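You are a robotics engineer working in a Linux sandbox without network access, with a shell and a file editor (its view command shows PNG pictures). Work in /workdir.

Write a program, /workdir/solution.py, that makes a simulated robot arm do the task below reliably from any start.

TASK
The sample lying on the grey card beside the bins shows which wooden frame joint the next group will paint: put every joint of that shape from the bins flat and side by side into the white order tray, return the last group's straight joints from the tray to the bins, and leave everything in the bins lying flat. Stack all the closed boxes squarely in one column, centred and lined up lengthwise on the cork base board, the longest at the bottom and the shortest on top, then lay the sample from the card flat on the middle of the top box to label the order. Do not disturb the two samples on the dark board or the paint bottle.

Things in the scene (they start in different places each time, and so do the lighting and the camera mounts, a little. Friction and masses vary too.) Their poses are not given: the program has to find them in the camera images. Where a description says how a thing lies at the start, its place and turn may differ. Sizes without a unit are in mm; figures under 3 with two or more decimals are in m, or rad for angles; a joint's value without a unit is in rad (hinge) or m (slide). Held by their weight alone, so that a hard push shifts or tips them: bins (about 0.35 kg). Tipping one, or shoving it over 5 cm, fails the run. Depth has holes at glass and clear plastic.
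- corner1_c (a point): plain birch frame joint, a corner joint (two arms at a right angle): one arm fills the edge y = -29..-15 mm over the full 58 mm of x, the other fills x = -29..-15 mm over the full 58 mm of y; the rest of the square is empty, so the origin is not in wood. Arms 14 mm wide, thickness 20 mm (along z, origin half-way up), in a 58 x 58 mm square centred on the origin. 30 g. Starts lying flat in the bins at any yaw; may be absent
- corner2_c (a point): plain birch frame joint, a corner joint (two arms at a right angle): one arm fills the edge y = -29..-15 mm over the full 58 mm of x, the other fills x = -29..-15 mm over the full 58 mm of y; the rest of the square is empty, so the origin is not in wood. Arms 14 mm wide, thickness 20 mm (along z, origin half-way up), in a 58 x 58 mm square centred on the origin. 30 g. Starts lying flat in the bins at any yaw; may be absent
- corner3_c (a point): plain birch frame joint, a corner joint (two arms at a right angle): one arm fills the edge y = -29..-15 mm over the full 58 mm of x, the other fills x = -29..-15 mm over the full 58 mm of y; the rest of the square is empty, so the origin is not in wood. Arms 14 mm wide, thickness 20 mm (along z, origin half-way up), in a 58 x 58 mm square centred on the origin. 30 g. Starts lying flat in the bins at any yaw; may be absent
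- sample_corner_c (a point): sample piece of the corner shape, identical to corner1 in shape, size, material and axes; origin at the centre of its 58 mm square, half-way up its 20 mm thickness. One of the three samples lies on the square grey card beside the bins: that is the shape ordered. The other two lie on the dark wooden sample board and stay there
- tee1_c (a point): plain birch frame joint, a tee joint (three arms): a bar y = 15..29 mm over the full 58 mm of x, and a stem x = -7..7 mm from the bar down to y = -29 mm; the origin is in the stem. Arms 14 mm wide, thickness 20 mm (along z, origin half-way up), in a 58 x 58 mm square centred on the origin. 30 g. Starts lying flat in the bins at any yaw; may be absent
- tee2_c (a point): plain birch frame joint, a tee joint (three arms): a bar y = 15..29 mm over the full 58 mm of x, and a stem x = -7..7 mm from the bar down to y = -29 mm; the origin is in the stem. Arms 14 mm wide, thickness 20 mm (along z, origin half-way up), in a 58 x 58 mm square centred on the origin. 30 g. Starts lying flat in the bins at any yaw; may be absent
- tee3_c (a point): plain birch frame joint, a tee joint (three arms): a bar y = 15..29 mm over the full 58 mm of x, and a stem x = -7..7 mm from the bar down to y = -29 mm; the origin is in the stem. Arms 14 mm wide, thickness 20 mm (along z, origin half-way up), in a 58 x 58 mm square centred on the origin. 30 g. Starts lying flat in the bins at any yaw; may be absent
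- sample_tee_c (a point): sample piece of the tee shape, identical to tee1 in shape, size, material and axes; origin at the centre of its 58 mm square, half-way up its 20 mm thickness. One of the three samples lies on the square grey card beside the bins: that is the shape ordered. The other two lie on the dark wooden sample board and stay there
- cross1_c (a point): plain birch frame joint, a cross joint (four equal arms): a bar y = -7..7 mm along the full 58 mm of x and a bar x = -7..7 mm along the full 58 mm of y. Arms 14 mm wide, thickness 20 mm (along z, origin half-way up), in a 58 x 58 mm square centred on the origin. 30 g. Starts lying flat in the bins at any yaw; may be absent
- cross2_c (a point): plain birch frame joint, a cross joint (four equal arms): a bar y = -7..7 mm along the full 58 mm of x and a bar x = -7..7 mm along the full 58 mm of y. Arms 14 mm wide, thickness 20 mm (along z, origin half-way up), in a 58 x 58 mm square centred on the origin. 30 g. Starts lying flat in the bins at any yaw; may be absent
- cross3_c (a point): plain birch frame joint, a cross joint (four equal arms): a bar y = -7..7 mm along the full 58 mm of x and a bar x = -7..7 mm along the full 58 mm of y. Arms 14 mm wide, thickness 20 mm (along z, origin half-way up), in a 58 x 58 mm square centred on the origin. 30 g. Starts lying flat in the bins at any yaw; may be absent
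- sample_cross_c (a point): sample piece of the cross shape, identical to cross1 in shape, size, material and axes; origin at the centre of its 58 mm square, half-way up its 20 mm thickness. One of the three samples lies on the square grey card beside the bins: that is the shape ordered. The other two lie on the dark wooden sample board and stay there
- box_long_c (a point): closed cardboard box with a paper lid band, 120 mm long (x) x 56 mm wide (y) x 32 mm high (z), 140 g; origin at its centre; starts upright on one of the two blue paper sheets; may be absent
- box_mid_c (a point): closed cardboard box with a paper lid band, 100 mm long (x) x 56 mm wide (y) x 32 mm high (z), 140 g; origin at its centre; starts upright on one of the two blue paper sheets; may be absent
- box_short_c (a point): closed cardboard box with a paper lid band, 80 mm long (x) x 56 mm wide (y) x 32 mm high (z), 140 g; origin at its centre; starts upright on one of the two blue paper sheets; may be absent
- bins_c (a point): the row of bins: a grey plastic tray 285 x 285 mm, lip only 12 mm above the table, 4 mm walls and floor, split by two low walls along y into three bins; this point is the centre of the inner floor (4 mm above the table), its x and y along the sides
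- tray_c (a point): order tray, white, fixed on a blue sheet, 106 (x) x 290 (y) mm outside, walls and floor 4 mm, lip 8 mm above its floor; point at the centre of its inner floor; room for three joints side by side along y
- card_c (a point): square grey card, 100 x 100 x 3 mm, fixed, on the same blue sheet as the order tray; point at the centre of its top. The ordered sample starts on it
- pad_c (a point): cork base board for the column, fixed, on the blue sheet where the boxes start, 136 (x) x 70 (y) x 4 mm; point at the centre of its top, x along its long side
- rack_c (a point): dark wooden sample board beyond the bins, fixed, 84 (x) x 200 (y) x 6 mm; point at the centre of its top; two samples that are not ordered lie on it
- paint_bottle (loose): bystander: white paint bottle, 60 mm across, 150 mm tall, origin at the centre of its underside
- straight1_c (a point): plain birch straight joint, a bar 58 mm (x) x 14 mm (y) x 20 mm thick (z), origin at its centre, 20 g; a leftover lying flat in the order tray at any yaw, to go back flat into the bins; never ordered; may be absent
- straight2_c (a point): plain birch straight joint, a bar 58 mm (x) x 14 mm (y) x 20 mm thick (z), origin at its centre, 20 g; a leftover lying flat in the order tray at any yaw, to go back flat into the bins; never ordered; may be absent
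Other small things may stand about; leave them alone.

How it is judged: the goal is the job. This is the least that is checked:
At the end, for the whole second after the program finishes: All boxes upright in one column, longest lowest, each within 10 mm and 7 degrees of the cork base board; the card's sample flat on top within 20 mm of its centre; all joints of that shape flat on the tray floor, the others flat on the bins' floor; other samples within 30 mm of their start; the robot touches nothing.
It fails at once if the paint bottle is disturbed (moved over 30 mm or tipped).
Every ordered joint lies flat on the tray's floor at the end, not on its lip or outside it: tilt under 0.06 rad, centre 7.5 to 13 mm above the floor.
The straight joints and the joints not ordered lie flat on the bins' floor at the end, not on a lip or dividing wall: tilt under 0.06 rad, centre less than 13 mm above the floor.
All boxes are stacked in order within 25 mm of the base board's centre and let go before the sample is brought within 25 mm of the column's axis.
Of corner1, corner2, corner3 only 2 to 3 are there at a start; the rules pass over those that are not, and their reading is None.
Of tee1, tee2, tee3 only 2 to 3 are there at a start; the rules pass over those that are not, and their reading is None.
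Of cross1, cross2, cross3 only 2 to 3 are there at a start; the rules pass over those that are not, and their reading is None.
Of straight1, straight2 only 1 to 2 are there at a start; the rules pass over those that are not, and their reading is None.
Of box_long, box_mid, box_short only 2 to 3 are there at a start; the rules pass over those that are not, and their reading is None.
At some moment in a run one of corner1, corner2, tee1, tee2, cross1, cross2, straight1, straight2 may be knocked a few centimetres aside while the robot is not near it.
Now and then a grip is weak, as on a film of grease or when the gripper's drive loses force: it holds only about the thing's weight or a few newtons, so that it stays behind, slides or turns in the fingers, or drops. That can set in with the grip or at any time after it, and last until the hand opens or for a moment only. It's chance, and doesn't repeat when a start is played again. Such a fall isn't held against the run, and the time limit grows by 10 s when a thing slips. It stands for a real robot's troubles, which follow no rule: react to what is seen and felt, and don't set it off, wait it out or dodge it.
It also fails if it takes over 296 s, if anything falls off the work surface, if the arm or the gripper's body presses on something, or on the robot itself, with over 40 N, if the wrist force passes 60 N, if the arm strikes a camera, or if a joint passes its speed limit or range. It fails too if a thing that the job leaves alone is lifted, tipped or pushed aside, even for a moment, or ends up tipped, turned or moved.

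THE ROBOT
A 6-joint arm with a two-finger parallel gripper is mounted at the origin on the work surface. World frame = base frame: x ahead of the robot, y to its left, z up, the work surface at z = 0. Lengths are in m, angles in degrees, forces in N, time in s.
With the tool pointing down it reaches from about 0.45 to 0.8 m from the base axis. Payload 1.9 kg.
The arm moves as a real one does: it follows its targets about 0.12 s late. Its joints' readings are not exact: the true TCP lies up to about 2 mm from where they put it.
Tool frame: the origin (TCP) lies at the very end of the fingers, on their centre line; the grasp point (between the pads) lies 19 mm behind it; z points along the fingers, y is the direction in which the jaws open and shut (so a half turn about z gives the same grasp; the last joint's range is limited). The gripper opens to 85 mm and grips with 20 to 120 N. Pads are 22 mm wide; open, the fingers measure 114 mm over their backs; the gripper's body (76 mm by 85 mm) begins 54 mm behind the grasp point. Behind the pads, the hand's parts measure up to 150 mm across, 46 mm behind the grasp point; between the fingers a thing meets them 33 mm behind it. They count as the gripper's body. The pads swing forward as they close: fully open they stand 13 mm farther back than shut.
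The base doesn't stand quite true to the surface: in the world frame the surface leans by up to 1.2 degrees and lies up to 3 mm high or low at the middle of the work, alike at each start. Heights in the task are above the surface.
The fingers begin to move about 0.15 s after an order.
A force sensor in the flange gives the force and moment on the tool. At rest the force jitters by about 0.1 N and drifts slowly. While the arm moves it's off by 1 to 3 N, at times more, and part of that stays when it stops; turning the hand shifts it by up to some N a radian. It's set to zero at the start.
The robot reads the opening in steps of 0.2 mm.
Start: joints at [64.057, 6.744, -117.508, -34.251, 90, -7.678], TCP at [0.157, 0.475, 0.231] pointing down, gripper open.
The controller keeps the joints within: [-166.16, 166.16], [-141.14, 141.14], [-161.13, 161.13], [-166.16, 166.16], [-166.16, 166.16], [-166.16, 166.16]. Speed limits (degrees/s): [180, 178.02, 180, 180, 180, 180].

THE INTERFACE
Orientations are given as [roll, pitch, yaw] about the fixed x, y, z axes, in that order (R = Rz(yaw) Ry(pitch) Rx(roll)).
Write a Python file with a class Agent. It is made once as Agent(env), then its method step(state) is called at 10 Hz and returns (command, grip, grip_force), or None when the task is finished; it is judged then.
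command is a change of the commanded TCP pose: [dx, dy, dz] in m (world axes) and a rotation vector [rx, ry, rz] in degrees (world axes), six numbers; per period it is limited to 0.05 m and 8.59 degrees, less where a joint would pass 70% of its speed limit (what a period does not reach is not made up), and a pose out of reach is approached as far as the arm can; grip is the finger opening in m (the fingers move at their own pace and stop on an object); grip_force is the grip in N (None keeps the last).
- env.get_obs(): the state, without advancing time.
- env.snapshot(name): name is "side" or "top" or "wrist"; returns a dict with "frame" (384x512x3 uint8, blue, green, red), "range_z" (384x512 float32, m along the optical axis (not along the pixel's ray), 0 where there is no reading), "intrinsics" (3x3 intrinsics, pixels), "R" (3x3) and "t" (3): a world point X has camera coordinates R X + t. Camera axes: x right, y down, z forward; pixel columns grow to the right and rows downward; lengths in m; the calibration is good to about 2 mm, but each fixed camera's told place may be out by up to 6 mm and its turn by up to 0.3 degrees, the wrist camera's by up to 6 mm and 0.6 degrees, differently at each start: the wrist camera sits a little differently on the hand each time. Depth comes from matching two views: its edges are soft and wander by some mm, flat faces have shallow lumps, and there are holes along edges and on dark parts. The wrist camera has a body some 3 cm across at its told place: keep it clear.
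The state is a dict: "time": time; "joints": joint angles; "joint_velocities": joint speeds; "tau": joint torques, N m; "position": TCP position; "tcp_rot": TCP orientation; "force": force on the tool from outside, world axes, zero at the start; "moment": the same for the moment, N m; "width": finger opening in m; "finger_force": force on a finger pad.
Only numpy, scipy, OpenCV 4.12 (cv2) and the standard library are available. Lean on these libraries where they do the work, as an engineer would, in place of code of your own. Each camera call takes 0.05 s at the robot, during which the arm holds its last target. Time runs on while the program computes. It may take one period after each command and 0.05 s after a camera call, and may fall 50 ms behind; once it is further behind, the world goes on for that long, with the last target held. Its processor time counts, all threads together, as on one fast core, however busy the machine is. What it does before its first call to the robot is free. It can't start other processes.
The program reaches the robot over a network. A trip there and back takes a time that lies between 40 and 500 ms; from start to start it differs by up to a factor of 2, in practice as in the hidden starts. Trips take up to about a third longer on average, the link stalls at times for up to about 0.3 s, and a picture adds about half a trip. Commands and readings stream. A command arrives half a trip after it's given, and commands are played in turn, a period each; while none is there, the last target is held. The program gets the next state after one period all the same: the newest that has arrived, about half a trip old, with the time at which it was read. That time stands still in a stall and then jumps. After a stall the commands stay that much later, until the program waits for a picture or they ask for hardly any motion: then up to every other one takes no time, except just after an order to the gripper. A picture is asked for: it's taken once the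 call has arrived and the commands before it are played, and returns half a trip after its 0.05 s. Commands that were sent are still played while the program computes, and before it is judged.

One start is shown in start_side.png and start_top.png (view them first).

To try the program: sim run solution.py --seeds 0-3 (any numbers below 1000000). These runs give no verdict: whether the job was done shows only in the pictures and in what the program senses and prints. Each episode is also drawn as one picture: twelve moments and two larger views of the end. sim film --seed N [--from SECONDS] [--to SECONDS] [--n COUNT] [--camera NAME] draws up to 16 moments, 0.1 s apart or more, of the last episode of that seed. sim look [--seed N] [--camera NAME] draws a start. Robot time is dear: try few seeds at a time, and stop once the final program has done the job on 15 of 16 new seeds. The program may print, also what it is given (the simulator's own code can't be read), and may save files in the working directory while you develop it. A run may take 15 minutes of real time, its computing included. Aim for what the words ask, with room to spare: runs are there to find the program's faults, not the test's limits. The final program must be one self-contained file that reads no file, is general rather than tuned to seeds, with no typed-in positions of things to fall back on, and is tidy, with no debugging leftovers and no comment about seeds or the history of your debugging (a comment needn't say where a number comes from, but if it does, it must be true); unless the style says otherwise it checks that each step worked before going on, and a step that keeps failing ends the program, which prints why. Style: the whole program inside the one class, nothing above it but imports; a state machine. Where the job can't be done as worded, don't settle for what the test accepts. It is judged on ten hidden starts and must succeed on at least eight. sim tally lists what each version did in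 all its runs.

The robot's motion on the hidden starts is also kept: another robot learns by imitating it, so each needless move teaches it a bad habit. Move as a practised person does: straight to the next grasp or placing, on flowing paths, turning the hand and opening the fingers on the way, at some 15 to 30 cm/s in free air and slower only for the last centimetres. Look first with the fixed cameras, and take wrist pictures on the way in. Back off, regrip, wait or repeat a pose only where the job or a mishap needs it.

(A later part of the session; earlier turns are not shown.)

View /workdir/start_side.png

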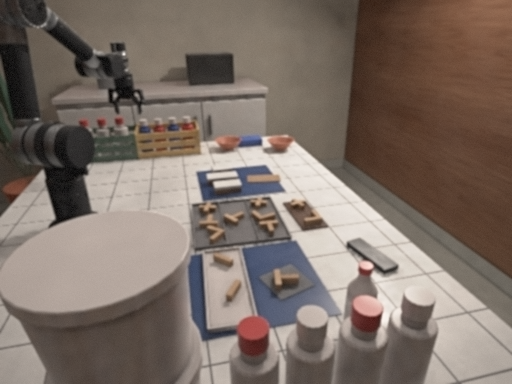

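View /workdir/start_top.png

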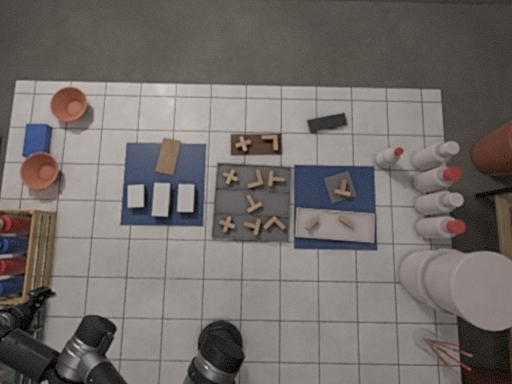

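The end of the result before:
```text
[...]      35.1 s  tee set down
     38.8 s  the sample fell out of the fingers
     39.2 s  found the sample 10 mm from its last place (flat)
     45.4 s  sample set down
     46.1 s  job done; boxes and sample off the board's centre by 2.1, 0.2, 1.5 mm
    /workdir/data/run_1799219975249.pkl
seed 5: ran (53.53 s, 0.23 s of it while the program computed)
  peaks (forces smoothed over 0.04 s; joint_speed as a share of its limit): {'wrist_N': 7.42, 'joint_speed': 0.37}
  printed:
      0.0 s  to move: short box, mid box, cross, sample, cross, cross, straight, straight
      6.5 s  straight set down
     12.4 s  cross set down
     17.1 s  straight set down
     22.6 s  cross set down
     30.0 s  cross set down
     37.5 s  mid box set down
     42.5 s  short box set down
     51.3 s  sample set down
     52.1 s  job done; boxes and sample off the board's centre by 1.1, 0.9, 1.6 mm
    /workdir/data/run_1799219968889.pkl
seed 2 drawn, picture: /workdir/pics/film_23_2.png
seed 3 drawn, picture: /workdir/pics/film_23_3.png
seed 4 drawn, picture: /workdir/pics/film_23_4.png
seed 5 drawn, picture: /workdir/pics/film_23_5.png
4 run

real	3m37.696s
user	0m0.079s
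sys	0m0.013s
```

```bash
cd /workdir; export OMP_NUM_THREADS=1 OPENBLAS_NUM_THREADS=1; python3 dev/rv.py data/run_1799219953264.pkl; cp pics/b.png pics/d.png; python3 dev/rv.py data/run_1799219996618.pkl 8 42; python3 - <<'E'
import cv2,numpy as np
ims=[cv2.imread(f'/workdir/pics/film_23_{i}.png')[675:] for i in (2,3,4,5)]
cv2.imwrite('/workdir/pics/c.png',np.vstack(ims))
import pickle
np.set_printoptions(precision=1,suppress=True,linewidth=150)
for f,a,b in(('1799219953264',20,23),('1799219996618',13.5,15.5),('1799219996618',30.5,35),('1799219975249',37.5,40)):
    for l in pickle.load(open(f'/workdir/data/run_{f}.pkl','rb'))['log']:
        if a<l['st']['time']<b: print(round(l['st']['time'],2),l['state'],l['pose'][:4],l['sensed'][:3],round(l['st']['width']*1000,1),round(l['st']['finger_force'],1),l['st']['force'])
    print()
E
```

View /workdir/pics/a.png

View /workdir/pics/c.png

View /workdir/pics/d.png

```text
cpu [1.13 0.34 0.28 0.27 0.23 0.18 0.18 0.17 0.14 0.13]
5.0 long box 0.34104890270193444 [ 0.5   0.   -0.37]
10.1 mid box 0.20377768603965296 [ 0.62  0.   -0.37]
16.3 corner 0.26688453967521863 [-0.23  0.   -0.06]
25.5 straight 0.08278855311828903 [ 0.41 -0.   -0.26]
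31.3 corner 0.32024481817765066 [ 0.07  0.   -0.17]
38.5 corner 0.17488105871414542 [ 0.31  0.   -0.47]
cpu [0.35 0.26 0.26 0.24 0.2  0.18 0.18 0.15 0.15 0.12]
9.7 cross -0.0024525984891367483 [ 0.27 -0.    0.11]
19.6 cross 0.3923834325572235 [ 0.23 -0.    0.32]
27.3 long box -0.04779091233557279 [-0.89  0.    0.42]
37.5 short box -0.14268847072945134 [1.02 0.   0.32]
20.05 grasp [ 388.6 -354.7   14.5  -83.2] [ 389.5 -355.9   31.8] 30.0 0.0 [-2.8 -0.2 -0.3]
20.14 grasp [ 388.6 -354.7   13.6  -83.2] [ 388.8 -355.1   22.5] 30.0 0.0 [-2.1  0.5 -0.3]
20.24 grasp [ 388.6 -354.7   13.6  -83.2] [ 388.6 -354.9   17.3] 30.0 0.0 [-2.3  0.5 -0.5]
20.35 grasp [ 388.6 -354.7   13.6  -83.2] [ 388.5 -354.6   14.3] 30.0 0.0 [-2.5 -0.1 -0.3]
20.43 grasp [ 388.6 -354.7   13.6  -83.2] [ 388.5 -354.6   13.6] 30.0 0.0 [-2.4  0.1 -0. ]
20.54 grasp [ 388.6 -354.7   13.6  -83.2] [ 388.6 -354.7   13.7] 18.0 0.0 [-2.   0.  -0.5]
20.65 grasp [ 388.6 -354.7   13.6  -83.2] [ 388.7 -354.8   13.8] 13.2 27.2 [-2.6  0.3  2.6]
20.74 carry [ 388.6 -354.7   14.7  -83.2] [ 388.7 -354.8   13.8] 13.2 27.3 [-3.1  1.   3.8]
20.84 carry [ 388.6 -354.7   22.7  -83.2] [ 388.6 -354.7   13.5] 13.6 8.2 [-2.2 -0.1  0.3]
20.95 carry [ 388.6 -354.    37.6  -83.2] [ 388.6 -354.7   13.5] 14.1 0.5 [-2.2  0.  -0.1]
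21.05 carry [ 389.1 -347.7   52.4  -83.4] [ 388.4 -354.5   15.6] 14.1 0.5 [-2.5  1.4 -1.2]
21.14 carry [ 390.3 -333.    60.4  -83.7] [ 388.4 -354.5   24.7] 13.6 0.0 [-2.6 -0.1 -0.9]
21.24 search [ 391.4 -319.9   62.9  -83.9] [ 388.1 -353.9   40.2] 2.1 0.0 [-3.   0.8 -0.8]
21.34 search [ 391.9 -314.5   70.5  -84. ] [ 388.8 -347.    54.1] 0.0 0.0 [-2.6 -0.5  0.8]
21.45 search [ 391.9 -314.5   72.3  -84. ] [ 389.9 -332.6   61.4] 0.0 0.0 [-3.1  0.   0.3]
21.54 choose [ 391.9 -314.5   72.3  -84. ] [ 390.1 -321.1   64.2] 12.0 0.0 [-2.5  1.1 -0.9]
21.78 approach [ 391.8 -315.4   73.5  -84. ] [ 392.1 -315.1   72.1] 48.3 0.0 [-2.6  0.1  0.2]
21.88 approach [ 391.3 -321.9   81.4  -83.9] [ 392.  -314.8   71.9] 61.7 0.0 [-1.9 -0.4  0.2]
21.98 approach [ 390.3 -334.2   93.5  -83.7] [ 391.5 -314.4   71.6] 75.8 0.0 [-2.  -0.7  0.1]
22.07 approach [ 389.3 -346.5  100.4  -83.5] [ 390.5 -313.8   72.9] 84.8 0.0 [-1.5  0.3 -1. ]
22.17 approach [ 388.8 -353.1   94.3  -83.4] [ 390.5 -320.9   81.4] 73.9 0.0 [-2.9  0.5  0. ]
22.28 grasp [ 388.7 -354.1   80.4  -83.4] [ 390.8 -334.    93.5] 57.3 0.0 [-2.4  0.4  0.9]
22.52 grasp [ 388.7 -354.5   65.1  -83.4] [ 389.1 -350.9   94.3] 30.0 0.0 [-2.4 -0.1  0.2]
22.62 grasp [ 388.7 -354.6   49.8  -83.4] [ 389.3 -352.8   87.8] 30.0 0.0 [-2.4  0.   1.3]
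22.71 grasp [ 388.7 -354.6   34.9  -83.4] [ 390.3 -354.8   76.3] 30.0 0.0 [-2.4  0.3  1.4]
22.81 grasp [ 388.7 -354.6   23.7  -83.4] [ 390.  -355.    60.4] 30.0 0.0 [-2.4  0.5  0.1]
22.92 grasp [ 388.7 -354.6   18.6  -83.4] [ 389.8 -354.8   43.5] 30.0 0.0 [-2.4  0.2  0.5]

13.57 grasp [419.3 -56.8  -1.1  -0.1] [419.1 -55.2   5.3] 58.0 0.0 [ 0.1 -1.1 -1.3]
13.67 grasp [419.3 -56.8  -1.1  -0.1] [419.5 -55.7   1.9] 58.0 0.0 [ 0.6 -1.2 -0.5]
13.77 grasp [419.3 -56.8  -1.1  -0.1] [419.2 -55.9  -0.5] 58.0 0.0 [-0.9 -2.  -0.4]
13.88 grasp [419.3 -56.8  -1.1  -0.1] [419.4 -56.2  -0.7] 52.2 0.0 [-0.2 -1.6 -0.6]
13.97 grasp [419.3 -56.8  -1.1  -0.1] [419.8 -56.3  -0.3] 41.8 18.0 [-1.6 -0.7  3.2]
14.07 carry [419.3 -56.8  -0.   -0.1] [419.9 -56.3  -0.2] 41.8 18.0 [-1.5 -1.1  3.7]
14.18 carry [419.3 -56.8   8.2  -0.1] [419.8 -56.4  -0.3] 39.5 22.7 [-0.2 -1.4 -0.6]
14.28 carry [419.3 -55.9  23.5  -0. ] [419.7 -56.4  -0.4] 41.3 1.6 [-0.3 -1.3 -0.6]
14.37 carry [419.1 -48.9  39.1   0.7] [419.5 -56.4  -0.3] 41.3 0.9 [ 0.2 -1.5 -1.1]
14.47 carry [418.6 -32.8  47.6   2.3] [419.8 -56.5   5.3] 41.3 0.5 [-0.1 -1.  -1.5]
14.56 carry [418.   -9.3  48.9   4.6] [420.3 -56.8  17.4] 36.0 0.0 [-0.2 -2.9 -2. ]
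14.68 search [417.5   5.9  50.2   6.2] [421.2 -51.5  36. ] 17.3 0.0 [ 0.1 -2.7 -0.7]
14.77 search [417.4  12.3  58.1   6.8] [422.  -39.   46.4] 2.5 0.0 [-0.4 -2.6 -0.6]
14.88 search [417.4  12.3  65.9   6.8] [421.6 -17.   50.4] 0.0 0.0 [-0.3 -1.2 -0.2]
14.93 search [417.4  12.3  67.3   6.8] [420.7  -6.4  50.6] 0.5 0.0 [-0.4 -1.1 -0.8]
14.93 choose [417.4  12.3  67.3   6.8] [420.7  -6.4  50.6] 0.5 0.0 [-0.4 -1.1 -0.8]
15.47 approach [417.4  11.3  68.4   6.7] [417.   12.4  66.8] 77.8 0.0 [ 0.6 -1.5 -1. ]

30.55 grasp [ 432.6 -369.7   10.     5.8] [ 433.3 -368.7   22.5] 72.1 0.0 [ 0.5 -2.  -1.5]
30.66 grasp [ 432.6 -369.7    6.     5.8] [ 433.  -368.7   16.7] 72.1 0.0 [ 0.2 -1.6 -0.2]
30.76 grasp [ 432.6 -369.7    2.2    5.8] [ 432.7 -368.9   13. ] 72.1 0.0 [ 0.2 -1.4 -0.1]
30.86 grasp [ 432.6 -369.7    1.4    5.8] [ 432.2 -368.7    8.6] 72.1 0.0 [ 0.3 -1.2  0.1]
30.96 grasp [ 432.6 -369.7    1.4    5.8] [ 431.8 -368.4    4.2] 72.1 0.0 [ 0.4 -1.   0.1]
31.06 grasp [ 432.6 -369.7    1.4    5.8] [ 431.9 -368.6    1.3] 72.1 0.0 [ 0.9 -1.5 -0.7]
31.15 grasp [ 432.6 -369.7    1.4    5.8] [ 432.1 -368.9    0.7] 72.1 0.0 [ 0.8 -1.3 -0.7]
31.26 grasp [ 432.6 -369.7    1.4    5.8] [ 432.4 -369.2    1. ] 60.3 0.0 [ 0.4 -1.2 -1. ]
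31.34 grasp [ 432.6 -369.7    1.4    5.8] [ 432.8 -369.6    1.4] 55.4 26.8 [ 0.5 -1.9 -0. ]
31.46 carry [ 433.3 -369.7    2.3    5.7] [ 432.8 -369.6    1.4] 55.4 26.7 [ 0.5 -1.8 -0.2]
31.54 carry [ 439.2 -369.7   12.2    5.1] [ 432.8 -369.6    1.4] 55.4 26.7 [ 0.4 -1.4  0.1]
31.66 carry [ 453.2 -369.8   27.8    3.9] [ 432.8 -369.6    1.4] 55.4 26.6 [-0.1 -0.5 -1.1]
31.76 carry [ 474.3 -369.9   44.5    1.9] [ 433.1 -369.7    2.5] 55.4 26.1 [-0.5 -2.4 -3.9]
31.86 carry [ 498.2 -370.    59.5   -0.3] [ 440.2 -370.3   12.4] 55.4 22.6 [-0.3 -1.4 -4.2]
31.96 carry [ 522.2 -370.1   68.8   -2.5] [ 456.3 -371.5   28.6] 52.9 0.0 [-0.  -1.6 -1.7]
32.06 search [ 536.6 -370.1   72.5   -3.8] [ 478.5 -372.6   45.8] 37.4 0.0 [-0.6 -1.3 -0.9]
32.16 search [ 542.6 -370.2   78.9   -4.3] [ 502.7 -373.2   60.1] 21.5 0.0 [-0.3 -1.2 -1.7]
32.25 search [ 542.6 -370.2   80.3   -4.3] [ 522.9 -373.9   70.9] 6.7 0.0 [ 0.6 -1.9 -0.4]
32.36 search [ 541.8 -370.    81.2   -4.6] [ 536.6 -373.4   76.6] 16.2 0.0 [ 0.3 -2.1 -0.6]
32.73 search [ 535.8 -368.3   91.2   -6.5] [ 541.5 -370.    78.1] 70.2 0.0 [-0.2 -1.9 -0.3]
32.83 search [ 522.  -364.6  110.2  -11. ] [ 541.8 -369.9   78.9] 83.4 0.0 [-0.2 -1.9 -0.5]
32.92 search [ 501.7 -359.   133.1  -17.6] [ 541.1 -369.5   84.5] 85.0 0.0 [ 0.4 -2.2 -0.8]
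33.02 search [ 479.6 -353.   155.   -24.7] [ 536.  -365.9   94.3] 85.0 0.0 [ 0.6 -1.1 -1.5]
33.12 search [ 459.4 -347.5  169.6  -31.3] [ 523.2 -361.4  111.2] 85.0 0.0 [-0.4 -1.6 -1. ]
33.23 search [ 445.5 -343.7  176.2  -35.7] [ 504.3 -356.5  133.9] 85.0 0.0 [ 0.3 -1.3 -1.2]
33.32 search [ 439.5 -342.1  179.6  -37.7] [ 485.1 -351.7  154.3] 85.0 0.0 [ 0.1 -3.8  1.5]
33.42 search [ 438.8 -341.9  180.9  -37.9] [ 465.6 -346.8  170.4] 85.0 0.0 [ 0.  -2.6  0.2]
33.51 choose [ 438.8 -341.9  180.9  -37.9] [ 452.3 -343.1  178.1] 85.0 0.0 [-1.8 -1.9  0.5]
33.77 approach [ 438.9 -342.1  180.5  -37.7] [ 440.7 -340.9  181.8] 85.0 0.0 [ 0.1 -1.7 -1.1]
33.88 approach [ 439.8 -343.4  174.4  -35.7] [ 439.9 -341.2  181.3] 85.0 0.0 [-0.4 -1.5 -0.8]
33.96 approach [ 441.9 -346.6  166.3  -31.2] [ 439.4 -341.5  181.1] 85.0 0.0 [ 0.2 -1.7 -0.7]
34.08 approach [ 444.9 -351.1  155.7  -24.6] [ 439.  -341.8  179.2] 85.0 0.0 [ 0.6 -1.6 -0.4]
34.17 approach [ 448.2 -356.1  143.4  -17.4] [ 440.3 -343.9  173.3] 73.9 0.0 [ 0.  -1.8 -0.2]
34.27 approach [ 451.5 -361.1  131.2  -10.3] [ 441.8 -346.7  163.3] 72.1 0.0 [-0.5 -1.3 -0.7]
34.37 approach [ 454.5 -365.6  120.6   -3.7] [ 443.4 -349.7  151.7] 72.1 0.0 [-0.7 -2.  -0.8]
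34.48 approach [ 456.6 -368.8  111.7    0.9] [ 446.7 -354.8  138.3] 72.1 0.0 [-0.2 -0.6 -1. ]
34.56 approach [ 457.5 -370.1   99.2    2.8] [ 449.3 -358.8  128.4] 72.1 0.0 [ 0.1 -1.2 -1.1]
34.67 grasp [ 457.4 -370.4   82.4    3. ] [ 452.5 -363.6  116.1] 72.1 0.0 [-0.1 -1.7 -1.1]
34.92 grasp [ 456.8 -370.9   66.5    2.8] [ 455.1 -367.6   96.9] 72.1 0.0 [ 0.3 -1.7 -1. ]

37.56 grasp [ 594.  -237.5   19.2  -33.3] [ 593.8 -236.7   28.1] 30.0 0.0 [ 1.9  4.4 -0.3]
37.67 grasp [ 594.  -237.5   19.2  -33.3] [ 594.1 -236.8   26.6] 30.0 0.0 [ 1.9  4.4 -0.3]
37.76 grasp [ 594.  -237.5   19.2  -33.3] [ 593.8 -236.6   22.1] 30.0 0.0 [ 2.1  4.2 -0.5]
37.86 grasp [ 594.  -237.5   19.2  -33.3] [ 593.5 -236.3   18.2] 30.0 0.0 [ 1.3  3.6 -0.6]
37.97 grasp [ 594.  -237.5   19.2  -33.3] [ 593.7 -236.5   17.7] 28.6 0.0 [ 1.5  3.5 -1.1]
38.06 grasp [ 594.  -237.5   19.2  -33.3] [ 594.  -236.6   17.9] 15.5 0.0 [ 1.6  3.4 -0.4]
38.17 grasp [ 594.  -237.5   19.2  -33.3] [ 594.2 -236.7   18.1] 13.4 27.9 [ 1.3  3.7 -0.4]
38.26 carry [ 594.  -236.6   20.   -33.2] [ 594.2 -236.7   18.1] 13.4 28.0 [ 1.7  3.7 -0.1]
38.36 carry [ 594.  -229.6   27.2  -32.9] [ 594.2 -236.7   18. ] 13.9 3.4 [ 1.9  3.5 -0.4]
38.46 carry [ 594.2 -213.4   41.4  -32.2] [ 594.1 -236.8   18. ] 13.9 2.2 [ 1.8  3.8 -0.5]
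38.57 carry [ 594.3 -190.    58.   -31. ] [ 594.1 -236.8   18.1] 13.9 2.1 [ 1.6  3.4 -1. ]
38.67 carry [ 594.5 -164.5   72.9  -29.8] [ 594.5 -235.8   22.6] 13.9 1.8 [ 1.7  2.4 -1.3]
38.76 carry [ 594.7 -139.1   81.5  -28.7] [ 593.8 -225.7   32. ] 13.9 1.0 [ 1.1  3.6 -1.4]
38.83 search [ 594.8 -123.8   83.2  -27.9] [ 594.3 -212.1   43.5] 5.5 0.0 [ 0.9  3.2 -0.6]
38.97 search [ 594.8 -117.4   84.   -27.6] [ 595.6 -180.6   65.4] 0.0 0.0 [1.1 3.3 0.3]
39.06 search [ 594.8 -117.4   84.   -27.6] [ 596.5 -157.3   77.1] 0.0 0.0 [1.7 4.4 1.2]
39.16 choose [ 594.8 -117.4   84.   -27.6] [ 596.8 -136.4   83.2] 0.5 0.0 [1.4 5.1 0.1]
39.48 approach [ 594.9 -118.1   85.1  -27.7] [ 594.9 -118.4   82.5] 48.3 0.0 [ 1.7  4.1 -0. ]
39.58 approach [ 595.2 -123.9   92.8  -27.9] [ 594.8 -118.3   82.6] 62.8 0.0 [ 1.6  4.4 -0.4]
39.67 approach [ 595.8 -137.3  104.6  -28.4] [ 594.6 -118.2   83. ] 75.8 0.0 [ 1.8  4.3 -0.1]
39.77 approach [ 596.8 -157.6  112.3  -29.2] [ 593.1 -118.1   85.1] 85.0 0.0 [ 1.1  5.6 -1.3]
39.88 approach [ 597.9 -180.5  113.5  -30.1] [ 593.3 -125.1   93.6] 72.8 0.0 [ 0.9  5.8 -0.8]
39.98 approach [ 598.9 -200.8  113.5  -30.9] [ 595.5 -141.   105. ] 58.7 0.0 [1.8 5.7 0.9]
```

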